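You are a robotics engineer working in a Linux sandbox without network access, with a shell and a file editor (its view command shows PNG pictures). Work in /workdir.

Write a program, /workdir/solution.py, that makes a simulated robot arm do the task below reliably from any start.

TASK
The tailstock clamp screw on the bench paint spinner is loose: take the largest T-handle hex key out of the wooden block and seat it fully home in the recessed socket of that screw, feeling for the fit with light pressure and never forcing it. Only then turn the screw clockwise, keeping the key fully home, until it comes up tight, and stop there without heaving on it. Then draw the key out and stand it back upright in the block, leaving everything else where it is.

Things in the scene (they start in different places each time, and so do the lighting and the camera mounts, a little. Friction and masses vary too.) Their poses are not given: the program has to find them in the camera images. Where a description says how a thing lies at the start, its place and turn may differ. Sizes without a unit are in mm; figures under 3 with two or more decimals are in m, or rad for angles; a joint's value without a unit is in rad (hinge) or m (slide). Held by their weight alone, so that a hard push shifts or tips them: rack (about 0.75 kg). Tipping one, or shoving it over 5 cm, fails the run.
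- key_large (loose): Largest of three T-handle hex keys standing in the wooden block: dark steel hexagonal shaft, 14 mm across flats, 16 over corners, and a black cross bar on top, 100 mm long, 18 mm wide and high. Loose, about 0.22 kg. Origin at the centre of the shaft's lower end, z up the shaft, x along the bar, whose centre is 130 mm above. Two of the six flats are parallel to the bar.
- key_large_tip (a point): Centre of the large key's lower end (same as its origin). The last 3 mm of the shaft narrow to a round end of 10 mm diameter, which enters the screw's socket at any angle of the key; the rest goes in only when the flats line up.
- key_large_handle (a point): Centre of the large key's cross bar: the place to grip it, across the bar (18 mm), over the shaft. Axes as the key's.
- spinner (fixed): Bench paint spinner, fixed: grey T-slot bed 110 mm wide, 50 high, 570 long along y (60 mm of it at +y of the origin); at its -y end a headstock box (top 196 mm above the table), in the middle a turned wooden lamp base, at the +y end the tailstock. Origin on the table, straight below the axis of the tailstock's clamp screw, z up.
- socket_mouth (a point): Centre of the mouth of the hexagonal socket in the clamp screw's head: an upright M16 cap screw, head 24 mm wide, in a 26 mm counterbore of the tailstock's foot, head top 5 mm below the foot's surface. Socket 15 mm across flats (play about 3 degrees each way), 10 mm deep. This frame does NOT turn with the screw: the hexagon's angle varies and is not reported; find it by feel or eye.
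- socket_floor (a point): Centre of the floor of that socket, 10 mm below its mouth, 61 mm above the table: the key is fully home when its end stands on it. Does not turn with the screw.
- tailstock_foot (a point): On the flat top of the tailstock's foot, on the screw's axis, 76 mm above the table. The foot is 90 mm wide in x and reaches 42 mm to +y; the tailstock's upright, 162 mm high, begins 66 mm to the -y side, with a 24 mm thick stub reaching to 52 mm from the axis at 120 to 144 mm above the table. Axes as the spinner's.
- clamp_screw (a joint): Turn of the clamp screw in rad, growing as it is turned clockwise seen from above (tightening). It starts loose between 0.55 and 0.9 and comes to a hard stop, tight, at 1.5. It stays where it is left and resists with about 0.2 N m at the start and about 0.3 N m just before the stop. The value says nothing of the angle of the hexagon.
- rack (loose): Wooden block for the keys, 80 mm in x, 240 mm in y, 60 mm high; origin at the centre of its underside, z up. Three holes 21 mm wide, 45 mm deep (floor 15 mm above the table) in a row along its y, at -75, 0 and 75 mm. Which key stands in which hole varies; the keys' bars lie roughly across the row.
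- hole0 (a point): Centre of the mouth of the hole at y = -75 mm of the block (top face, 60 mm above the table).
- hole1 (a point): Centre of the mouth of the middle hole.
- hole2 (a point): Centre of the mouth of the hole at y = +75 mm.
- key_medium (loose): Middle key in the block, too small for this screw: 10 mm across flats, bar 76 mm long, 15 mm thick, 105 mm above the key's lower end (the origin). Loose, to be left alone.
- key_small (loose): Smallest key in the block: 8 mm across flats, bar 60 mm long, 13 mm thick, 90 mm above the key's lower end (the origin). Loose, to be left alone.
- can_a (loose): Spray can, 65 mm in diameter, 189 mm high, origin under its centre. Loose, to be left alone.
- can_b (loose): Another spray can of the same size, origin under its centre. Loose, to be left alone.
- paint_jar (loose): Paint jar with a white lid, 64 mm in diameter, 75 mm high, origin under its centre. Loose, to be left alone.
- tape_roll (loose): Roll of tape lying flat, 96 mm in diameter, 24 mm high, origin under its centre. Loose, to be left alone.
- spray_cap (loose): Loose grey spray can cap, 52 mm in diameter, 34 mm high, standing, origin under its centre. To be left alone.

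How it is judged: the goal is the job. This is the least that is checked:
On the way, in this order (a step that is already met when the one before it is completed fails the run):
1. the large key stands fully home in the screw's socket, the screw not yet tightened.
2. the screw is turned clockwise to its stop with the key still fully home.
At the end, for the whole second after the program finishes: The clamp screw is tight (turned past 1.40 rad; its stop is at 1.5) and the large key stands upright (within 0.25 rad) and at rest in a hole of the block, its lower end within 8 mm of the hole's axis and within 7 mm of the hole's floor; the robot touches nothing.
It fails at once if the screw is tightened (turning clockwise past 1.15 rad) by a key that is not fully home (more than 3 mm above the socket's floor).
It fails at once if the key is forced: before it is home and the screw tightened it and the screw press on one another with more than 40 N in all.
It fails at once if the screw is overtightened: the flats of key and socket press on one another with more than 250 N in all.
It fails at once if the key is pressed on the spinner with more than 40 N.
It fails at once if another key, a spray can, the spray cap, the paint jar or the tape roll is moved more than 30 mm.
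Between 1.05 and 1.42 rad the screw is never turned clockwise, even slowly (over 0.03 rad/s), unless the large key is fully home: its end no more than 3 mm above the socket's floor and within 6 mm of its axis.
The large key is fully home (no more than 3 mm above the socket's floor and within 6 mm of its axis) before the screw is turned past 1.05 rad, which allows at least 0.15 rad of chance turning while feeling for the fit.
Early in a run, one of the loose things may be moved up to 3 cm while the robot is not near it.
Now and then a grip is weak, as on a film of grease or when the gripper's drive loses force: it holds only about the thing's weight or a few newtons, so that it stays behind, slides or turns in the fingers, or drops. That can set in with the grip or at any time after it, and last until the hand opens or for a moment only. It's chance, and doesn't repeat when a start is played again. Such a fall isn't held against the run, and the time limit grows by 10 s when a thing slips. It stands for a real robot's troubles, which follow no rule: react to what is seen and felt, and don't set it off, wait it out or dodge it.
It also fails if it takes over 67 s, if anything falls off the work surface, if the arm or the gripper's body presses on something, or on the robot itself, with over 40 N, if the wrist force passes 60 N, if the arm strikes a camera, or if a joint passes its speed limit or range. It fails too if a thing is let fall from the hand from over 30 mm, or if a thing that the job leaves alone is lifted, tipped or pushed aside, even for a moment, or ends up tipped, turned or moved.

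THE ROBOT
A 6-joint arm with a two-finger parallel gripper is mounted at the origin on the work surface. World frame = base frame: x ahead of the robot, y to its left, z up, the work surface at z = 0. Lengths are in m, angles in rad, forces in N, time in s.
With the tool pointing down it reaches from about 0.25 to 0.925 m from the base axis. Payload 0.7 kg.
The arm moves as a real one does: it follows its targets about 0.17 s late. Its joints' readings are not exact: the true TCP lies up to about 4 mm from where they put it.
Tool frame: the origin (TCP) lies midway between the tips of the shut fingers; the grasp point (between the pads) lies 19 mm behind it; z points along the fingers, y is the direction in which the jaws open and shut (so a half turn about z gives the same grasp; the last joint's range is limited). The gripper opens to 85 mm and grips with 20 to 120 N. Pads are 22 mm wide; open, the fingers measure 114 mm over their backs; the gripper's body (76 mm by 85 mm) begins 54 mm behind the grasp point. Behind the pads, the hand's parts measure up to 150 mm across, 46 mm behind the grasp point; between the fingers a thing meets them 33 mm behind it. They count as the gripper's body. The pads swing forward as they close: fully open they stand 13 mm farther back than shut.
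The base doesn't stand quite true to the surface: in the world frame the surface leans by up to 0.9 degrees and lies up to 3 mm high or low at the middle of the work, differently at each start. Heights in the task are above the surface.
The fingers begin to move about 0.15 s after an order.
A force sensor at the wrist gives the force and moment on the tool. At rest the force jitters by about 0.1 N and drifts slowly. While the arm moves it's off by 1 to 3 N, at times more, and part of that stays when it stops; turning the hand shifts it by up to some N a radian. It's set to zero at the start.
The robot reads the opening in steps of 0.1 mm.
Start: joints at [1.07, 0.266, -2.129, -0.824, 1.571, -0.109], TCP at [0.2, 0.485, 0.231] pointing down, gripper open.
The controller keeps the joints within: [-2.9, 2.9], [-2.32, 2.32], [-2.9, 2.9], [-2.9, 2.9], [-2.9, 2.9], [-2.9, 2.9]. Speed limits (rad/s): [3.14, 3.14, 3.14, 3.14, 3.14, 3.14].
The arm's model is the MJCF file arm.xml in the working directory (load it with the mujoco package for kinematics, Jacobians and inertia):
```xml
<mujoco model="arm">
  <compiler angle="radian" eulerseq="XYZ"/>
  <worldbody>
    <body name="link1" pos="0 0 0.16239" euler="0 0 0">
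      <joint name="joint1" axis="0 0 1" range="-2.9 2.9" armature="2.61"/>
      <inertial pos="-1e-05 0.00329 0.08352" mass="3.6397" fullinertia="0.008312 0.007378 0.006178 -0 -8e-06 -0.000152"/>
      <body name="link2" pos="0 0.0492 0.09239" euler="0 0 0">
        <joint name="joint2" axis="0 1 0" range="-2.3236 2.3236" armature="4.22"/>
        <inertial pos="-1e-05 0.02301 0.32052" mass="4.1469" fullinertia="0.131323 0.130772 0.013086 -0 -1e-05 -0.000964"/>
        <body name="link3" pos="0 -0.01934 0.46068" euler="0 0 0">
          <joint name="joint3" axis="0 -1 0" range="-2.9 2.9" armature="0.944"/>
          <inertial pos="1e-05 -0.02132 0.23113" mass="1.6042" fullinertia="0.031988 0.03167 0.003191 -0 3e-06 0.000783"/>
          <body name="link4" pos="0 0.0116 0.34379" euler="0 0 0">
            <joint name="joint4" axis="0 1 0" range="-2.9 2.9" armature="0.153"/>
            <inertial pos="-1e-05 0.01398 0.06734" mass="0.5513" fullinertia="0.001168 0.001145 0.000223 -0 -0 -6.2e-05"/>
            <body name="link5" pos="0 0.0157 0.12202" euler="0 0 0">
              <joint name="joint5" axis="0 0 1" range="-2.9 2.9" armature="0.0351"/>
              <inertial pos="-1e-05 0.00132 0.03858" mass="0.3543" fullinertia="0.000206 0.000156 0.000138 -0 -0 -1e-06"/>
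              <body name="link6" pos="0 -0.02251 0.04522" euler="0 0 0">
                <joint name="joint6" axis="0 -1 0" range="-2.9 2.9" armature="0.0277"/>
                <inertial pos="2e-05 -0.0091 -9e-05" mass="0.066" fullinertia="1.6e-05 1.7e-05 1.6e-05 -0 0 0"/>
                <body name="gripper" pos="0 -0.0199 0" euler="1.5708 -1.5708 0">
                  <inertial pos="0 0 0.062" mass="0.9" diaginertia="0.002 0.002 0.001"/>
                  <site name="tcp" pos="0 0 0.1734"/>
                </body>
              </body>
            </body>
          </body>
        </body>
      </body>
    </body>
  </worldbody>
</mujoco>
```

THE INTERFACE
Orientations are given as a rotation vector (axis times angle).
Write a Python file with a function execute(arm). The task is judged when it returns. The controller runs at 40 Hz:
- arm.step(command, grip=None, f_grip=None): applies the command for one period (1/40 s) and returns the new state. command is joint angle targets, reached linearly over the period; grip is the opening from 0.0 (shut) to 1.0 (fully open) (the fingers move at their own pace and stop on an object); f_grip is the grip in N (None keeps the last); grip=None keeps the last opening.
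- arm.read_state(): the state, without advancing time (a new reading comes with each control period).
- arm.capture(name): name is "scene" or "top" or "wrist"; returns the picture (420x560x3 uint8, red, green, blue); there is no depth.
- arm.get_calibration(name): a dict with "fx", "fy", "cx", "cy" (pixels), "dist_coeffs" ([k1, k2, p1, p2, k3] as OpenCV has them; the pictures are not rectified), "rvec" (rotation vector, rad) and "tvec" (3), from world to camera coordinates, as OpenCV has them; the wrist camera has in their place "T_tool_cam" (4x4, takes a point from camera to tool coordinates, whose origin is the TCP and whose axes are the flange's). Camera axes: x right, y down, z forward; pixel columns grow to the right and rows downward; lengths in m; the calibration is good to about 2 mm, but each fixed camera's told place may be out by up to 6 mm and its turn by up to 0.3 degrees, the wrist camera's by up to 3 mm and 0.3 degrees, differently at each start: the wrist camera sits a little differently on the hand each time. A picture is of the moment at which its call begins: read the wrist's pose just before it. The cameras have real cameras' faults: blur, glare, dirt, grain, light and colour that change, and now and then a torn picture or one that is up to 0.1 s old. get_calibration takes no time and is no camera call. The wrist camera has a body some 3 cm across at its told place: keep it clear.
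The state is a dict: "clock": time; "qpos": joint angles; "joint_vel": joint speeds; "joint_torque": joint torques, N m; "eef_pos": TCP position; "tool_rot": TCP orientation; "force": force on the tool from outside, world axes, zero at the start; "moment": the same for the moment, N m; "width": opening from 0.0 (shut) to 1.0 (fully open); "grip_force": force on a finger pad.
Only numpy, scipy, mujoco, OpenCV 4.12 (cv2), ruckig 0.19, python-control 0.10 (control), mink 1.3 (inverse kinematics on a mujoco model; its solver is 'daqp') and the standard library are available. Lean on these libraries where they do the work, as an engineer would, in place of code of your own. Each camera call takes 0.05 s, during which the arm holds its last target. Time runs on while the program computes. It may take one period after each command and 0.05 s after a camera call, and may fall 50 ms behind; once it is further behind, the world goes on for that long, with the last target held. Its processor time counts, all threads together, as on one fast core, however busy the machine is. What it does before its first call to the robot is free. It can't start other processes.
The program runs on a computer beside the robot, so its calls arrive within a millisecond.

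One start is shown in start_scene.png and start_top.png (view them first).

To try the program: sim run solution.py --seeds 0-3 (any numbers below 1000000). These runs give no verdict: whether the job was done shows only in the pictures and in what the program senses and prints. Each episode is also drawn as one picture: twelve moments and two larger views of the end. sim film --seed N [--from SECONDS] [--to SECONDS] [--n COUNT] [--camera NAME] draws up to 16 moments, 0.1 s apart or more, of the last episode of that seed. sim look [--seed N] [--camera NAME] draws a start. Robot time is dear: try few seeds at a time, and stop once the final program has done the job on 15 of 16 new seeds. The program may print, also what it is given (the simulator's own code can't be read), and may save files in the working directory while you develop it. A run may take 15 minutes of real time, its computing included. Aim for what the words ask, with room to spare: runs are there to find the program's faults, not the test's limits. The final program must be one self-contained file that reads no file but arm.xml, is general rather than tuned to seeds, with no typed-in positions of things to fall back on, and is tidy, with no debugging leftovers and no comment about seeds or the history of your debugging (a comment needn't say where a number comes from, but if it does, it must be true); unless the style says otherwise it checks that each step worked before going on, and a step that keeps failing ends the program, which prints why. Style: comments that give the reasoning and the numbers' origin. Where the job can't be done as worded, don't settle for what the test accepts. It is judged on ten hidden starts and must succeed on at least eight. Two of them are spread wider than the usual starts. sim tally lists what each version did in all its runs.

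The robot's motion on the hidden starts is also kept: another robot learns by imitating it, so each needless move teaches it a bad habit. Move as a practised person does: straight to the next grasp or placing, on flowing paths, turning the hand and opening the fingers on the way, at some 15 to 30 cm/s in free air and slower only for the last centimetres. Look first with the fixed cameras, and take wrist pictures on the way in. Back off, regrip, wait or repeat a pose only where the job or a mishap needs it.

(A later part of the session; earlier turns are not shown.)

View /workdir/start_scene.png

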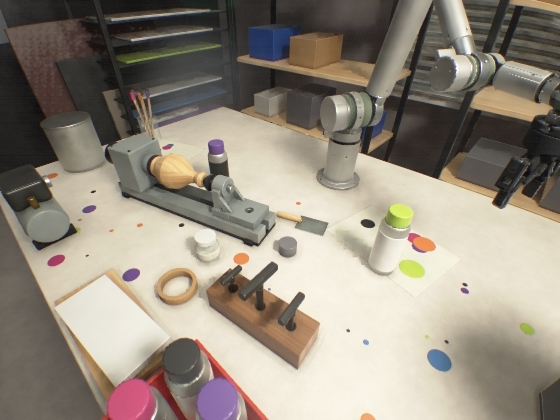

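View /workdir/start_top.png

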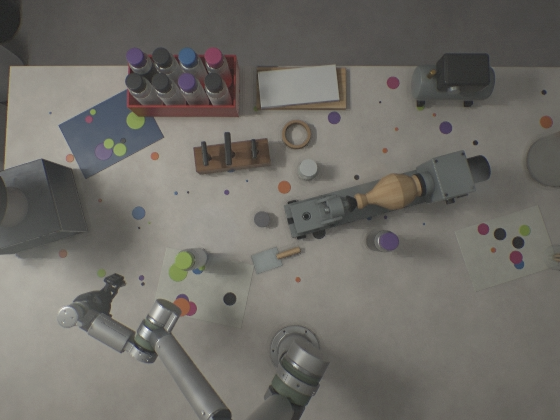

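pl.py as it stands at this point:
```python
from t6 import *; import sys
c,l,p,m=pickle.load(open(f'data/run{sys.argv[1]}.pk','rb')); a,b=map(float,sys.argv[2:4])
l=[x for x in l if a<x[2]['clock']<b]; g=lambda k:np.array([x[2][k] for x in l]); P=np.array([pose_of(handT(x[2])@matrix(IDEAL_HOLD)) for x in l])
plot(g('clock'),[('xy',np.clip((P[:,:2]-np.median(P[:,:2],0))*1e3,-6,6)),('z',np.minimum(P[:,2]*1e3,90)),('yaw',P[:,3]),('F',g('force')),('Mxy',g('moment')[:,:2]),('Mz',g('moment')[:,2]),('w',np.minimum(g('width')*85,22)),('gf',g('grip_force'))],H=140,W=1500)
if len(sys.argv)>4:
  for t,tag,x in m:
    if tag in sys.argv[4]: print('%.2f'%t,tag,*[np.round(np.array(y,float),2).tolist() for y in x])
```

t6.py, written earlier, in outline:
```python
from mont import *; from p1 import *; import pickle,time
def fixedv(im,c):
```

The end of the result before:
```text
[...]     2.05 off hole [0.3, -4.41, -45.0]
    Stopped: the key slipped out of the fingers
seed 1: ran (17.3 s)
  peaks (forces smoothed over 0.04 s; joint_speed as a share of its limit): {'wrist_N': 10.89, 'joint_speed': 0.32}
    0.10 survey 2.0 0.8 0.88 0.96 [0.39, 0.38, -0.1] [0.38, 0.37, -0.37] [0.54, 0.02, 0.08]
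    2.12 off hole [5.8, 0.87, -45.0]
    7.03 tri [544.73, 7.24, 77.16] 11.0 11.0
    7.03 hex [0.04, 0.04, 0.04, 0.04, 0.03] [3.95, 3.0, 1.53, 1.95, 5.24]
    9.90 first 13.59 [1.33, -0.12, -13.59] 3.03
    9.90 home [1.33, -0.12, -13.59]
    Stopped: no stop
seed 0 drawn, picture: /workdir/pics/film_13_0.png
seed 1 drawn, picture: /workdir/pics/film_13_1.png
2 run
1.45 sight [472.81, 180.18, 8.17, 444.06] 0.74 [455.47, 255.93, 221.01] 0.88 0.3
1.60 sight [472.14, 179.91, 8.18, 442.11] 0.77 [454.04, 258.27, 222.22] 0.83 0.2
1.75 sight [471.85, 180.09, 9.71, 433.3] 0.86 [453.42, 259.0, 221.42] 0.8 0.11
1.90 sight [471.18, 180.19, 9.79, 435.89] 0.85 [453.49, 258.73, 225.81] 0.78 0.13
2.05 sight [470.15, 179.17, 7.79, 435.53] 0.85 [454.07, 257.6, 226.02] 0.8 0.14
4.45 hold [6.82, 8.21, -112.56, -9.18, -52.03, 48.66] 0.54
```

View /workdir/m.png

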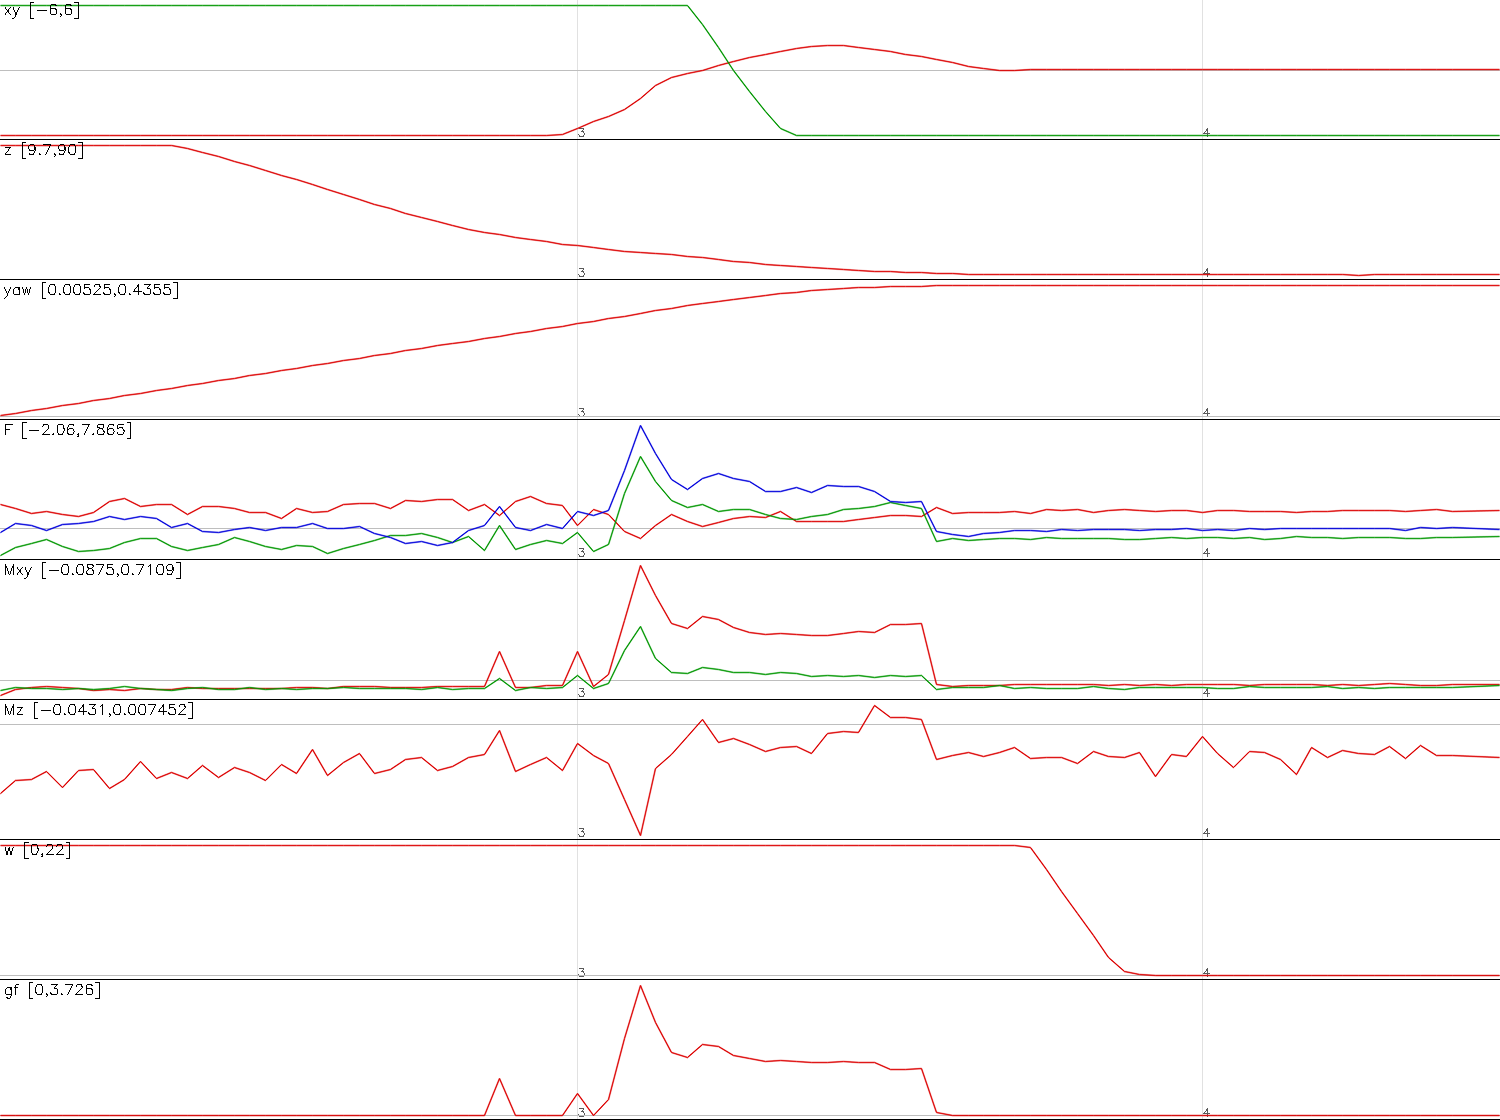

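```bash
cd /workdir; python pl.py 1 7 30 hold,open,sight
```

View /workdir/m.png

View /workdir/pics/film_13_1.png

```text
1.52 sight [389.64, 365.32, 16.79, -311.47] 0.8 [385.83, 364.48, -90.83] 0.76 0.26
1.68 sight [389.23, 364.9, 13.26, -316.06] 0.98 [385.13, 365.16, -90.15] 0.79 0.17
1.82 sight [388.51, 365.75, 6.67, -318.64] 0.92 [384.9, 365.26, -92.97] 0.69 0.11
1.98 sight [388.46, 366.15, 4.87, -317.59] 1.0 [383.61, 365.42, -82.64] 0.62 0.13
2.12 sight [387.97, 367.05, 1.47, -323.29] 1.0 [382.66, 365.28, -80.81] 0.66 0.14
3.35 hold [-11.22, -1.86, -106.6, 4.76, 90.95, -19.72] 0.65
3.52 hold [-10.91, -2.1, -105.31, 4.89, 91.09, -18.32] 0.71
3.70 hold [-10.5, -0.03, -105.54, 5.78, 96.83, -3.77] 0.58
3.88 hold [-10.84, -2.21, -111.97, 9.05, 67.93, -32.37] 0.72
4.05 hold [-9.97, -3.35, -114.57, 11.7, 57.31, -44.94] 0.68
4.22 hold [-7.35, -0.36, -115.66, 6.57, 36.12, -24.04] 0.73
4.38 hold [-6.19, 0.61, -119.89, 6.03, 21.85, -20.72] 0.89
4.53 hold [-6.02, 0.36, -119.55, 5.26, 21.53, -21.53] 0.82
4.67 hold [-7.05, -0.15, -120.72, 5.89, 27.63, -28.19] 0.85
4.83 hold [-6.71, -0.82, -117.81, 6.16, 29.62, -30.99] 0.83
4.97 hold [-6.51, -1.1, -115.86, 9.53, 46.32, -29.23] 0.86
5.12 hold [-4.7, 0.48, -116.44, 2.67, 32.06, -19.34] 0.84
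5.28 hold [-4.11, -0.74, -113.28, 1.5, 31.68, -22.05] 0.81
5.42 hold [-3.57, -1.06, -111.01, 5.05, 30.83, -18.23] 0.89
5.42 open [547.06, 6.61, 76.0] 0.79 0.33 [-81.72, 184.93, 67.43]
5.58 hold [-3.24, -1.18, -109.83, 4.23, 29.3, -17.2] 0.92
5.58 open [545.42, 7.15, 76.0] 0.69 0.33 [-60.72, 146.12, 69.95]
5.72 hold [-3.34, -1.12, -110.23, 3.79, 30.14, -17.46] 0.91
5.72 open [545.06, 5.99, 76.0] 0.8 0.29 [-45.86, 109.46, 71.19]
5.88 hold [-3.23, -0.93, -109.95, 1.07, 29.49, -16.69] 0.85
5.88 open [544.48, 6.65, 76.0] 0.91 0.21 [-30.98, 77.43, 71.35]
6.03 hold [-2.44, -1.21, -106.95, 1.61, 27.15, -12.46] 0.98
6.03 open [543.9, 7.4, 76.0] 1.0 0.14 [-21.56, 55.56, 63.78]
6.17 hold [-2.36, -1.3, -106.62, 0.49, 27.17, -12.8] 1.0
6.17 open [543.99, 7.29, 76.0] 1.0 0.12 [-16.95, 46.01, 50.96]
6.33 hold [-2.58, -1.29, -107.45, 0.72, 27.39, -14.46] 0.95
6.33 open [544.39, 7.14, 76.0] 1.0 0.08 [-14.57, 44.1, 37.97]
6.47 hold [-2.5, -1.39, -107.51, 0.48, 26.74, -15.36] 0.94
6.47 open [544.54, 7.24, 76.0] 1.0 0.02 [-16.28, 43.5, 30.35]
6.62 hold [-1.9, -1.48, -105.64, -0.91, 24.71, -12.18] 0.96
6.62 open [544.47, 7.17, 76.0] 1.0 0.01 [-16.49, 43.07, 28.03]
6.78 hold [-2.16, -1.39, -105.68, -0.3, 26.67, -11.6] 0.98
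6.78 open [544.53, 7.11, 76.0] 1.0 0.03 [-16.4, 41.93, 27.25]
6.92 hold [-2.53, -1.28, -106.76, 0.68, 27.91, -13.19] 0.95
6.92 open [544.59, 7.06, 76.0] 1.0 0.03 [-16.31, 39.52, 24.75]
```

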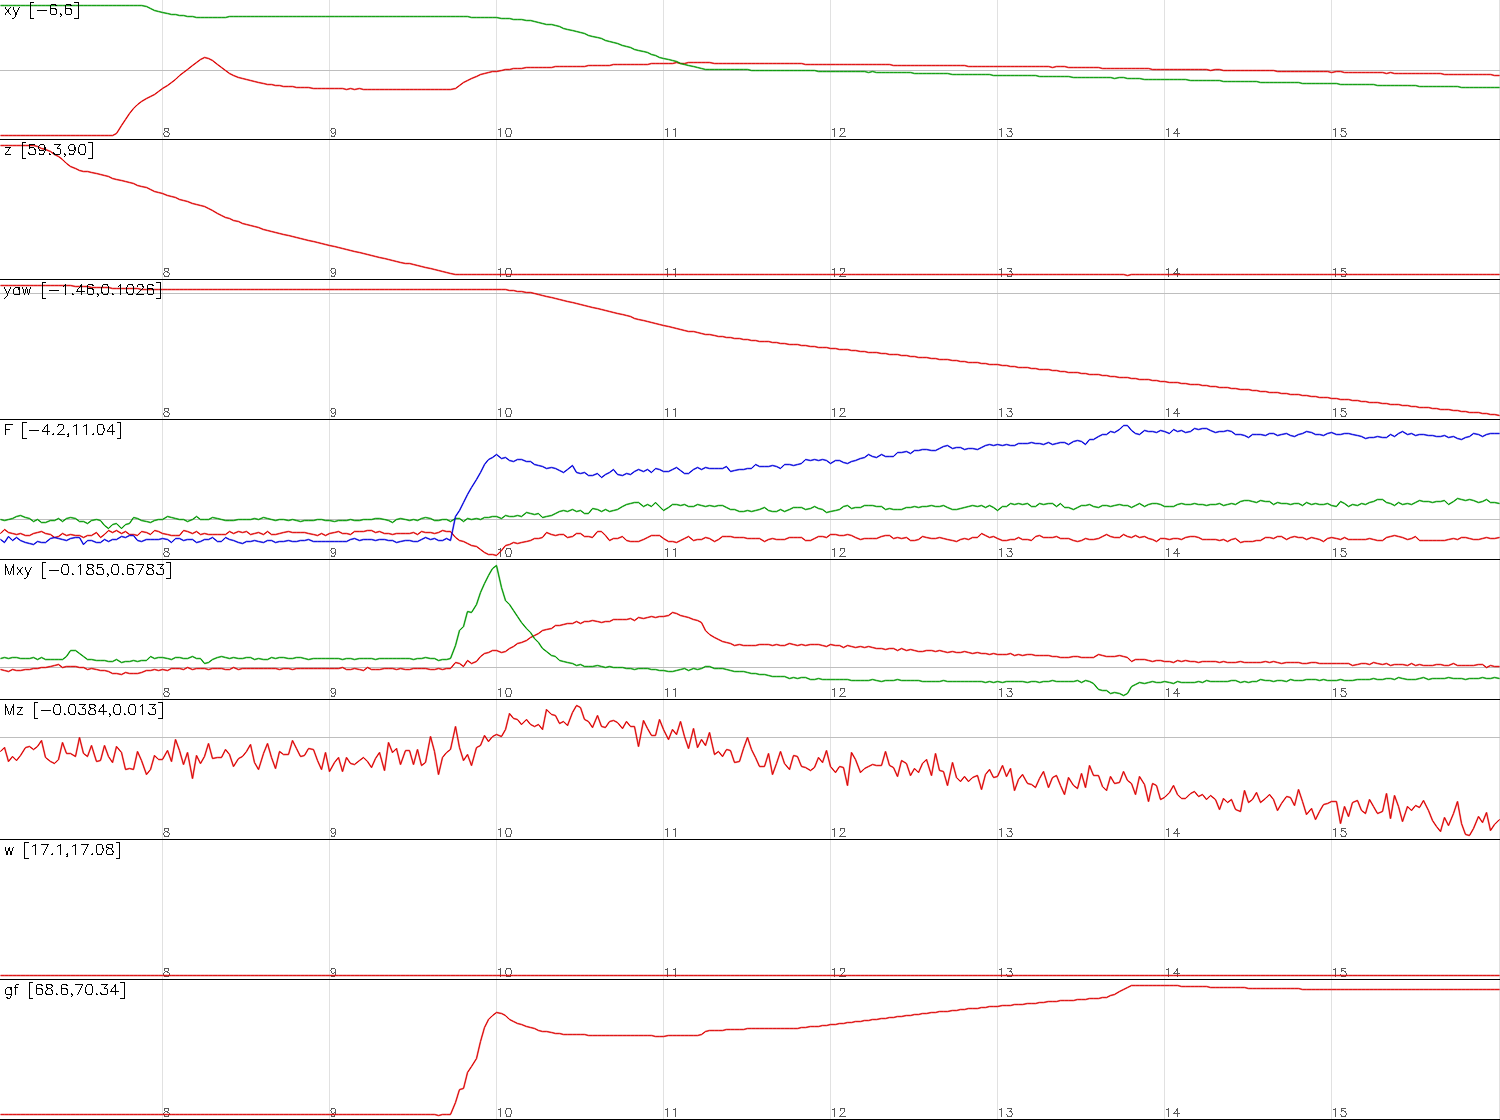

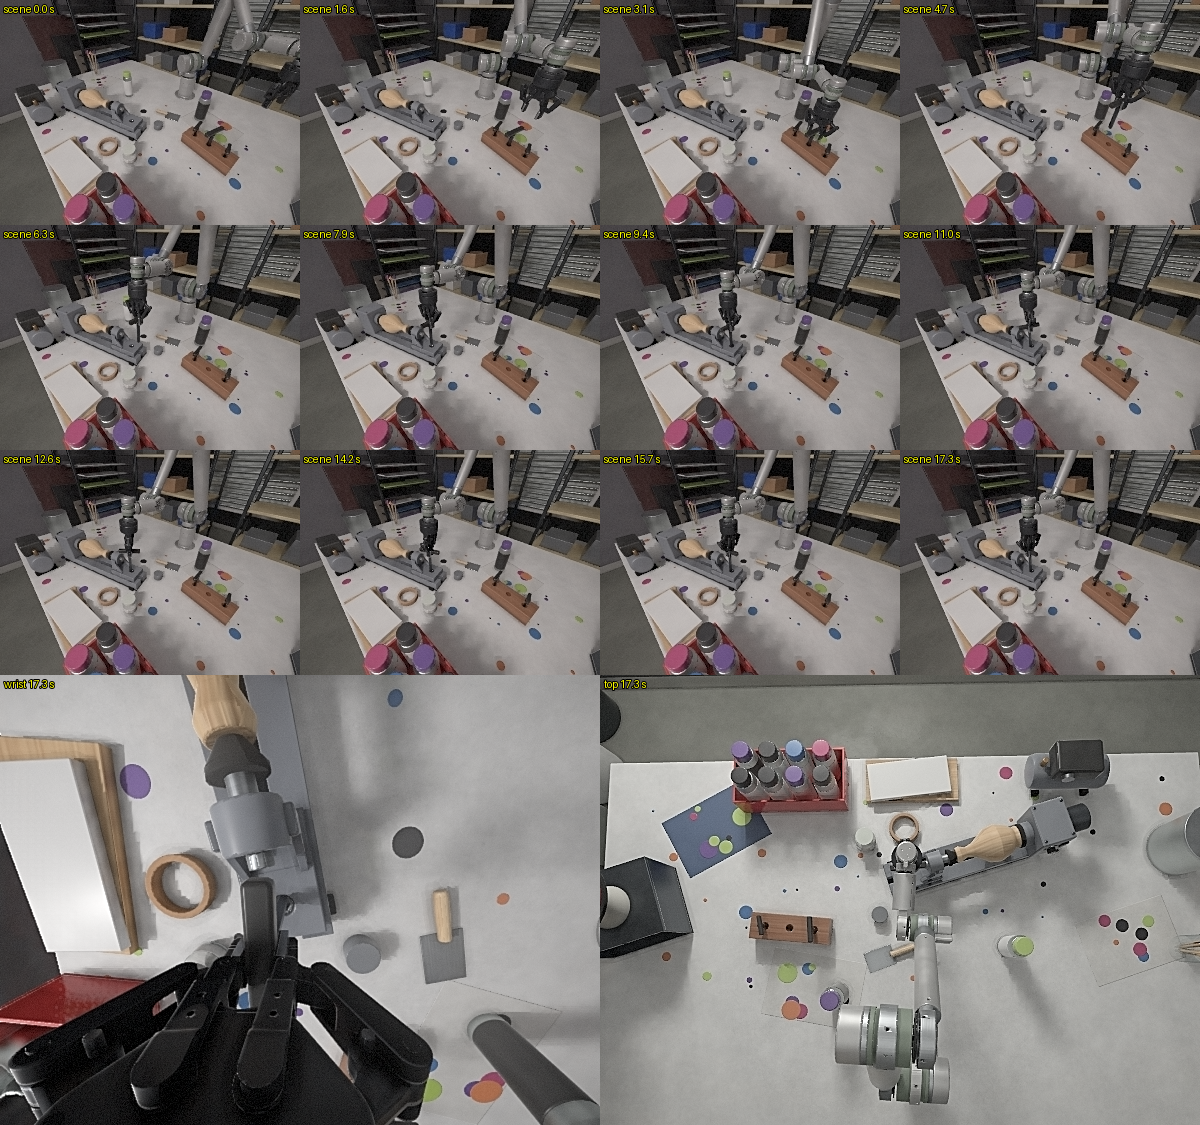

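```bash
cd /workdir; cat > lib.py <<'E'
from t6 import *
exec(open('p2.py').read())
def load(s):
    c,l,p,m=pickle.load(open(f'data/run{s}.pk','rb'))
    class A:
        get_calibration=lambda s,n:c[n]
        read_state=lambda s:p[0][1]
        capture=lambda s,n:[x for x in p if x[0]==n][0][2]
    r=Robot(A()); r.calibrate_mount(); V=[]
    for n,st,im in p:
        if n=='wrist':
            v=View(im,c[n],handT(st)@r.mount); v.t=st['clock']; v.H=handT(st); v.st=st; v.own=View(im,c[n],r.mount); V.append(v)
    return c,l,p,m,V
def crop(v,pts=(),c=(280,240),h=65,k=4):
    o=np.array(c).astype(int)-h; im=cv2.resize(gam(cv2.getRectSubPix(v.image.astype('u1'),(2*h+1,2*h+1),tuple(map(float,o+h)))),None,fx=k,fy=k,interpolation=cv2.INTER_CUBIC)
    for u in (v.project(pts) if len(pts) else ()): cv2.circle(im,tuple(((u-o+.5)*k).astype(int).tolist()),1,(0,0,255),-1)
    return im
E
cat > t7.py <<'E'
from lib import *
I=[]
for s in (0,1):
  c,l,p,m,V=load(s); S=[x[2] for x in m if x[1]=='sight']
  for v,x in zip(V[1:],S):
    ratio = 250 * (v.image[..., 2] + 8) / (v.image[..., 0] + 8); tv = View(cv2.merge([cv2.GaussianBlur(ratio, (0, 0), 0.8)] * 3), v.cal, v.T); B=grid([-0.04, 0.04], [-0.12, 0.12], [0, RACK_TOP]); r=x[2]/1e3
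    po,q=fit_outline(tv,[B],upright([*r[:2],0],r[2]),[.01,.01,.01,.1,0,0],covers=[apply(v.H,FINGERS)]); print(po[:4]*1e3,q)
    k=upright(x[0][:3]/1e3,x[0][3]/1e3); k[2]=.016; k,q=fit_outline(v,[BAR],k,[.01,.01,0,.1,0,0])
    if x is not S[1] and x is not S[3]: I.append(crop(v,np.r_[apply(matrix(k),outline(v,matrix(k),[BAR,SHAFT],[])[0]),apply(matrix(po),outline(v,matrix(po),[B],[])[0])][::2],v.project(k[:3]+.13*UP),k=5))
k=IDEAL_HOLD+[0,0,.011,0,0,0]
for v in V[6::4]: I.append(crop(v.own,apply(matrix(k),outline(v.own,matrix(k),[BAR,SHAFT],[FINGERS])[0]),k=5))
mont(I,3)
E
python t7.py
```

View /workdir/m.png

```text
[455.46 255.91  -1.8  221.03] 0.8615916955017301
[453.99 258.32  -5.04 222.14] 0.833922261484099
[453.88 258.36  -3.01 223.81] 0.7801418439716312
[453.45 258.77  -3.46 225.81] 0.7793594306049823
[454.07 257.6   -0.33 226.07] 0.7963636363636364
[385.81 364.47  -8.95 -90.74] 0.7722419928825622
[385.11 365.15  -7.36 -90.23] 0.7978339350180506
[384.88 365.27  -6.94 -92.73] 0.7137681159420289
[383.55 365.41  -6.32 -82.63] 0.6627450980392157
[382.61 365.28  -6.21 -81.22] 0.639344262295082
```

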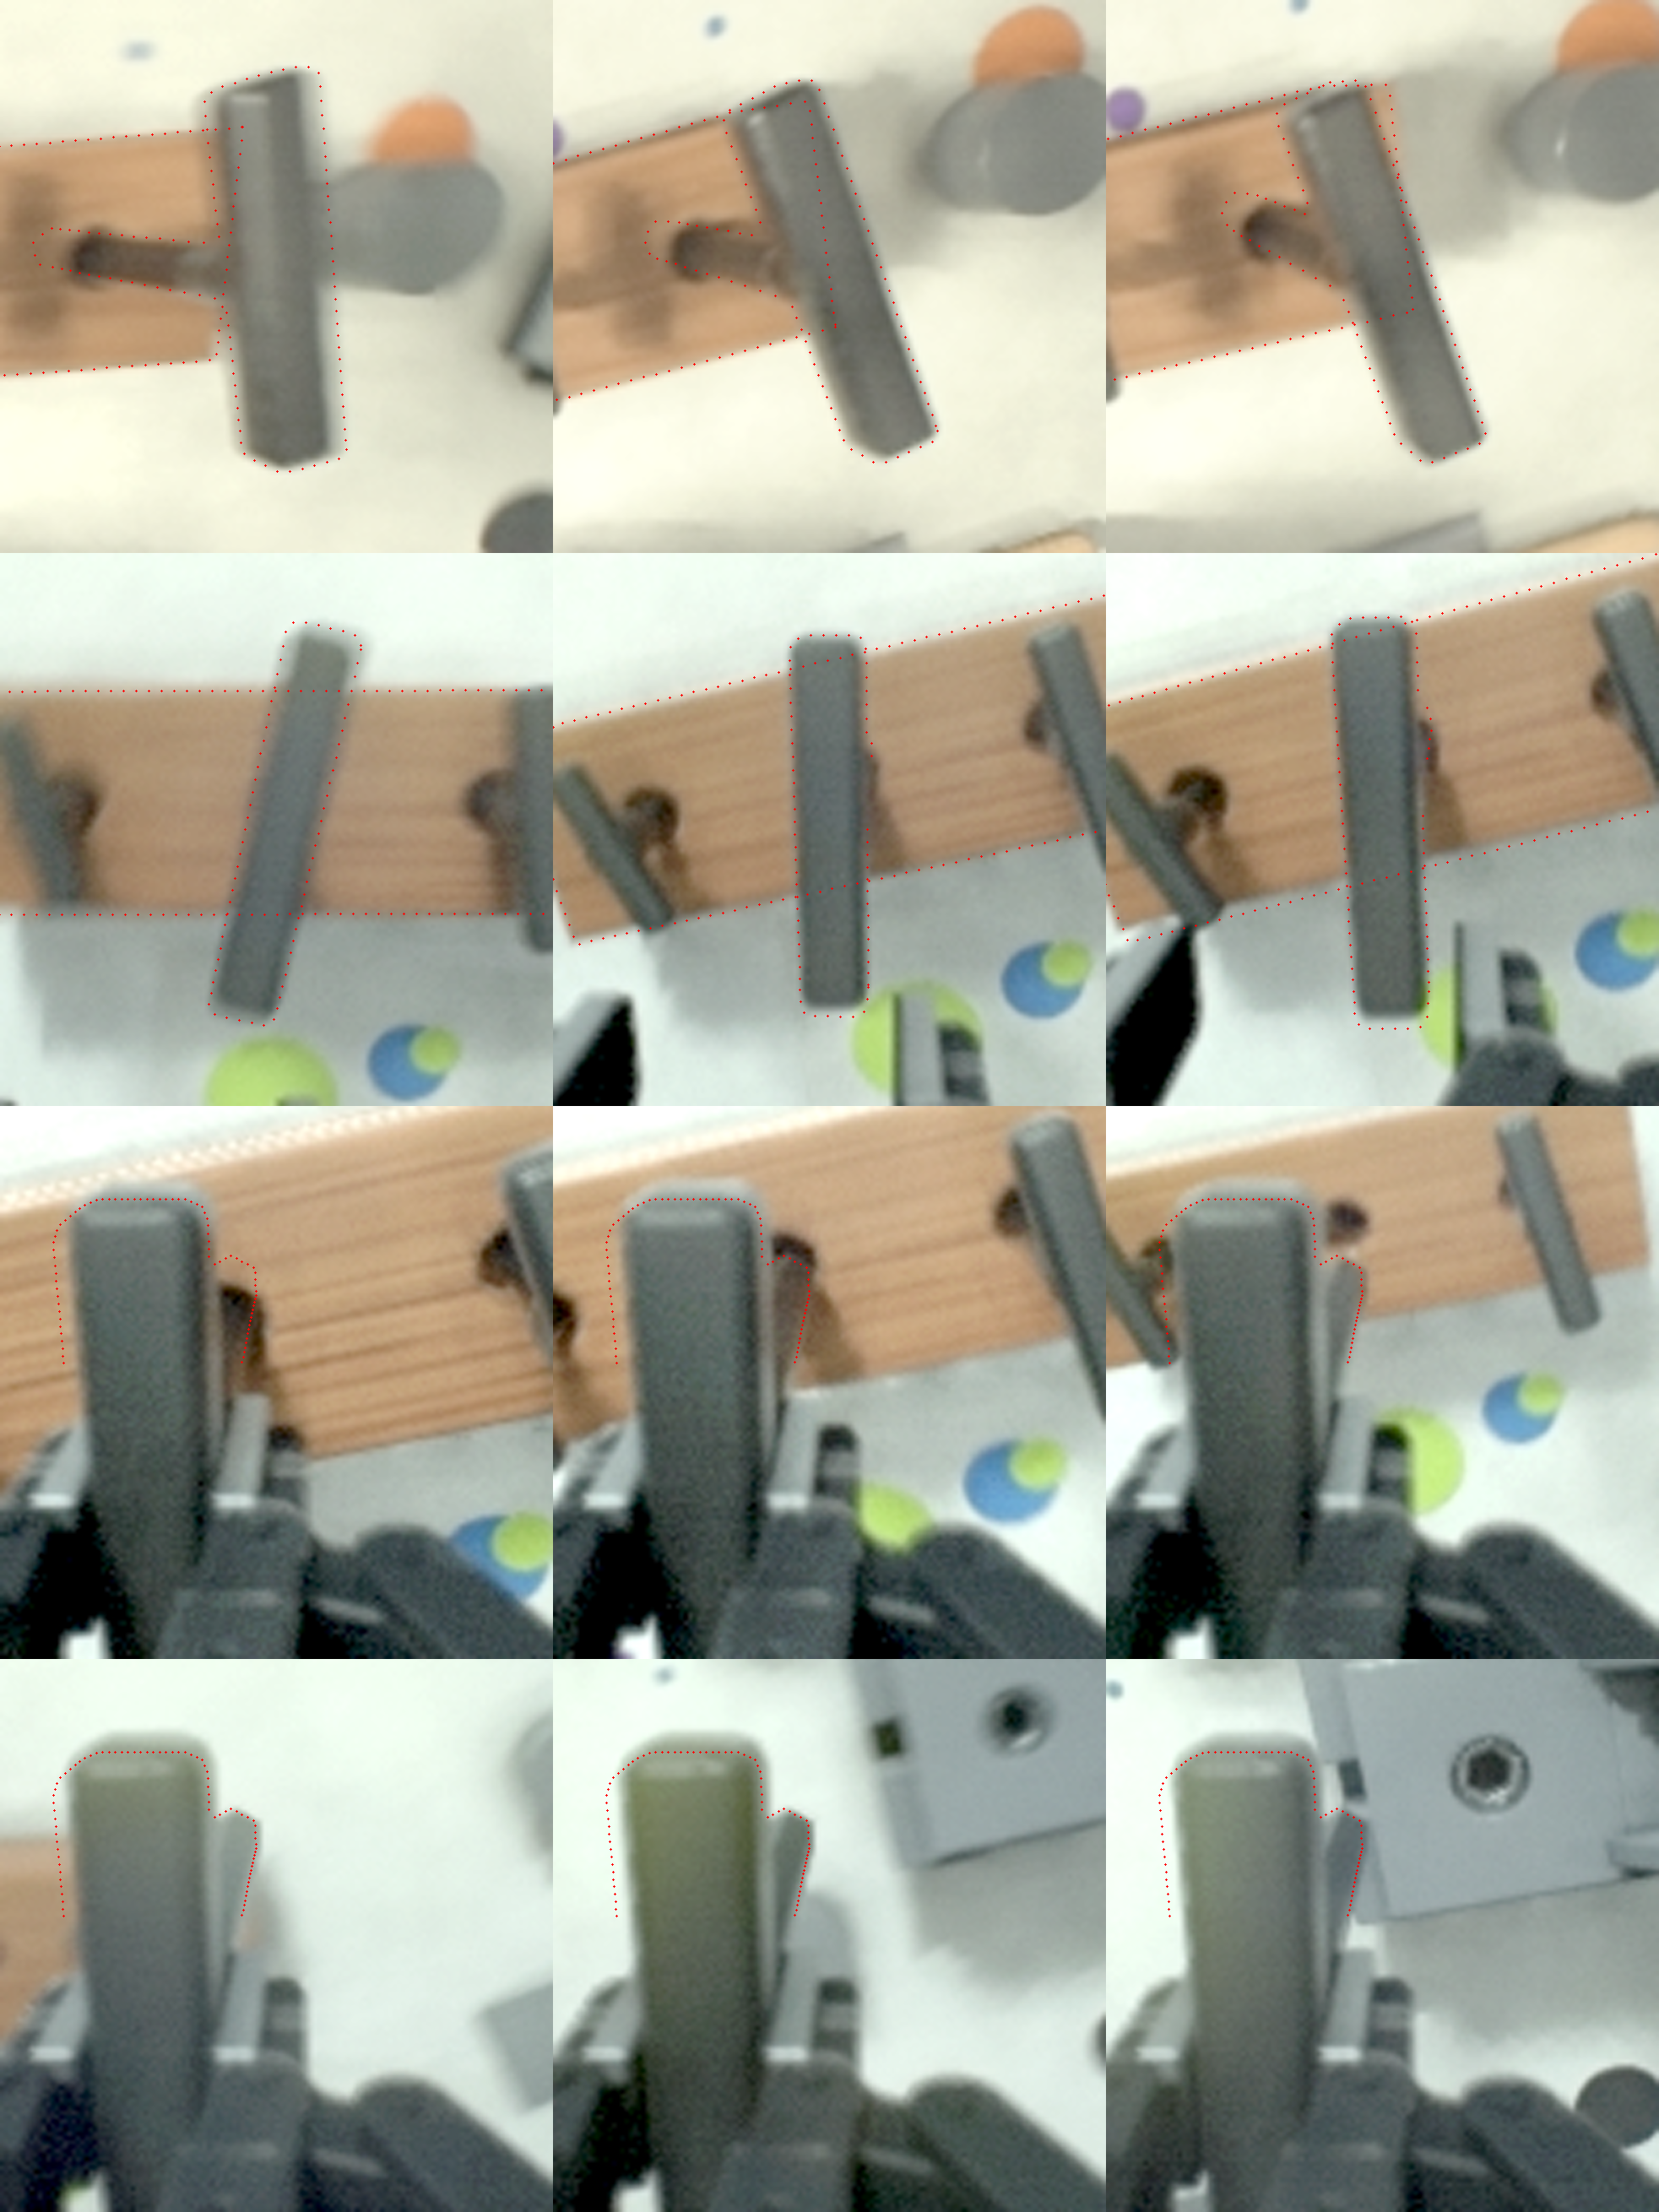

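```bash
cd /workdir; cat > t8.py <<'E'
from lib import *
c,l,p,m,V=load(1)
mm=mujoco.MjModel.from_xml_path('arm.xml'); ik=mink.Configuration(mm)
def fk(q): ik.update(q); return ik.get_transform_frame_to_world('tcp','site').as_matrix()@TOOL_TO_HAND
S=[]
for v in V[1:]:
    o,q=find_opening(v,np.array([.544,.007,.070]),.013,.012,[])
    T=fk(v.st['qpos']-.01*v.st['joint_vel'])@v.own.T; d=T[:3,:3]@v.T[:3,:3].T@(o-v.eye); o2=T[:3,3]+d*(o[2]-T[2,3])/d[2]
    sl=(o-v.eye)[:2]/(o-v.eye)[2]; print('%.2f'%v.t,o[:2]*1e3,round(q,2),sl,(o2-o)[:2]*1e3)
    if q>.6 and v.t>3: S.append(np.r_[o[:2],sl,(o2-o)[:2]/.01])
S=np.array(S)
for lim in (.35,.6,.9,3):
    s=S[abs(S[:,3])<lim]; r=least_squares(lambda p:((s[:,:2]+s[:,2:4]*p[2]+s[:,4:]*p[3]-p[:2])/.0004).ravel(),[*s[-1,:2],0,0],loss='cauchy'); print(lim,r.x*1e3,np.median(abs(r.fun))*.4)
# bar size
for half,rad in (([.05,.009,.009],.003),([.05,.0085,.009],.003),([.05,.0085,.0085],.004),([.05,.008,.009],.004)):
  B=rounded_box(np.array(half),rad)+.13*UP; print(half,rad)
  for s in (0,1):
    c,l,p,m,V=load(s); X=[x[2] for x in m if x[1]=='sight']
    print(np.array([fit_outline(v,[B],upright(x[0][:3]/1e3,x[0][3]/1e3),[.01,.01,.02,.1,0,0])[0][2]*1e3 for v,x in zip(V[1:],X)]))
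  print(np.array([fit_outline(v.own,[B,SHAFT],IDEAL_HOLD,[.005,.002,.003,.01,.05,.015],covers=[FINGERS])[0]*1e3 for v in V[15::3]]))
E
python t8.py
```

```text
1.48 [531.  14.] 0.0 [-0.37  1.17] [2.9  2.88]
1.62 [527.  -8.] 0.0 [-0.32  1.18] [2.09 1.77]
1.77 [562. -11.] 0.0 [-0.42  1.16] [0.85 0.54]
1.93 [526.  -2.] 0.0 [-0.28  1.14] [ 0.1  -0.89]
2.08 [562.   1.] 0.0 [-0.42  1.19] [ 0.06 -1.25]
3.30 [526. -11.] 0.0 [-0.39  1.77] [-0.02 -0.09]
3.48 [526. -11.] 0.0 [-0.39  1.77] [-0.   -0.01]
3.65 [526. -11.] 0.0 [-0.4   1.77] [0.37 0.95]
3.83 [526. -11.] 0.0 [-0.37  1.63] [-0.63  2.53]
4.00 [526. -11.] 0.0 [-0.32  1.42] [-0.6   2.81]
4.17 [557.  -1.] 0.0 [-0.4  1.2] [-0.75  2.46]
4.33 [538.  20.] 0.0 [-0.29  1.01] [-0.46  1.71]
4.47 [549.  10.] 0.0 [-0.31  0.97] [-0.63  1.16]
4.62 [548.46   5.33] 0.82 [-0.28  0.93] [-1.49  1.16]
4.78 [547.49   5.28] 0.74 [-0.24  0.87] [-1.63  1.62]
4.92 [548.41   4.94] 0.77 [-0.2   0.78] [-2.19  2.  ]
5.08 [547.6    3.23] 0.68 [-0.15  0.68] [-2.23  2.22]
5.22 [548.31   3.32] 0.82 [-0.1   0.58] [-2.14  2.4 ]
5.38 [547.68   3.87] 0.81 [-0.04  0.47] [-1.95  2.37]
5.53 [546.42   4.09] 0.71 [0.01 0.36] [-1.81  2.47]
5.67 [544.61   4.79] 0.83 [0.05 0.25] [-1.28  2.22]
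5.83 [544.18   5.44] 0.94 [0.1  0.16] [-1.07  1.67]
5.97 [543.16   6.76] 1.0 [0.13 0.1 ] [-0.56  0.92]
6.12 [543.03   6.82] 1.0 [0.16 0.08] [-0.46  0.23]
6.28 [543.36   6.66] 1.0 [0.19 0.08] [-0.13 -0.04]
6.42 [543.4    6.83] 1.0 [0.2  0.08] [0.02 0.01]
6.58 [543.37   6.7 ] 1.0 [0.2  0.08] [-0.02  0.03]
6.72 [543.42   6.63] 1.0 [0.2  0.08] [-0.05  0.13]
6.88 [543.46   6.67] 1.0 [0.2  0.07] [-0.07  0.18]
0.35 [544.22   7.11   4.71   4.7 ] 0.10730682519472955
0.6 [544.17   7.13   4.34   5.58] 0.09262503079565665
0.9 [544.04   7.13   3.53   6.98] 0.13159759645691144
3 [544.     7.13   3.25   7.51] 0.16612843155127754
[0.05, 0.009, 0.009] 0.003
[ 7.43  8.32  9.93 10.    7.61]
[17.05 12.33  9.29  8.72  8.02]
[[  -5.4    -0.84 -114.59    5.46   24.67  -24.55]
 [  -2.25   -0.95 -107.19   -0.17   26.    -10.68]
 [  -2.11   -1.08 -106.5     1.97   26.2    -9.58]
 [  -2.09   -1.21 -106.09    0.58   25.87  -10.84]
 [  -2.17   -1.38 -106.71    0.76   25.1   -13.19]]
[0.05, 0.0085, 0.009] 0.003
[10.88 10.98 12.99 13.8  13.65]
[17.28 14.35 11.42 11.19 10.61]
[[  -4.32   -1.03 -111.25    2.91   22.12  -22.41]
 [  -1.66   -1.13 -105.11   -1.67   24.96  -11.23]
 [  -1.67   -1.2  -104.84    0.44   25.73  -10.63]
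 [  -1.52   -1.35 -103.95   -1.43   25.08  -11.16]
 [  -1.83   -1.48 -105.5     0.25   24.84  -14.9 ]]
[0.05, 0.0085, 0.0085] 0.004
[13.39 13.65 16.71 18.75 19.41]
[19.36 16.34 13.86 13.84 13.19]
[[  -3.28   -1.24 -107.8     1.93   22.16  -19.83]
 [  -1.2    -1.22 -103.48   -1.     26.7   -11.38]
 [  -0.96   -1.31 -102.32   -0.03   26.73   -9.21]
 [  -0.92   -1.44 -102.15   -0.63   25.91  -10.89]
 [  -1.06   -1.6  -102.8     0.14   25.75  -13.11]]
[0.05, 0.008, 0.009] 0.004
[11.88 14.34 17.16 19.31 20.24]
[18.81 19.3  15.92 16.92 15.68]
[[  -2.38   -1.42 -104.96    1.02   20.17  -17.34]
 [  -1.17   -1.22 -103.39   -0.98   26.18  -13.9 ]
 [  -1.32   -1.35 -103.5     2.67   27.29  -14.16]
 [  -1.37   -1.47 -103.32    1.6    27.15  -15.91]
 [  -1.32   -1.65 -103.54    1.76   26.21  -17.58]]
```

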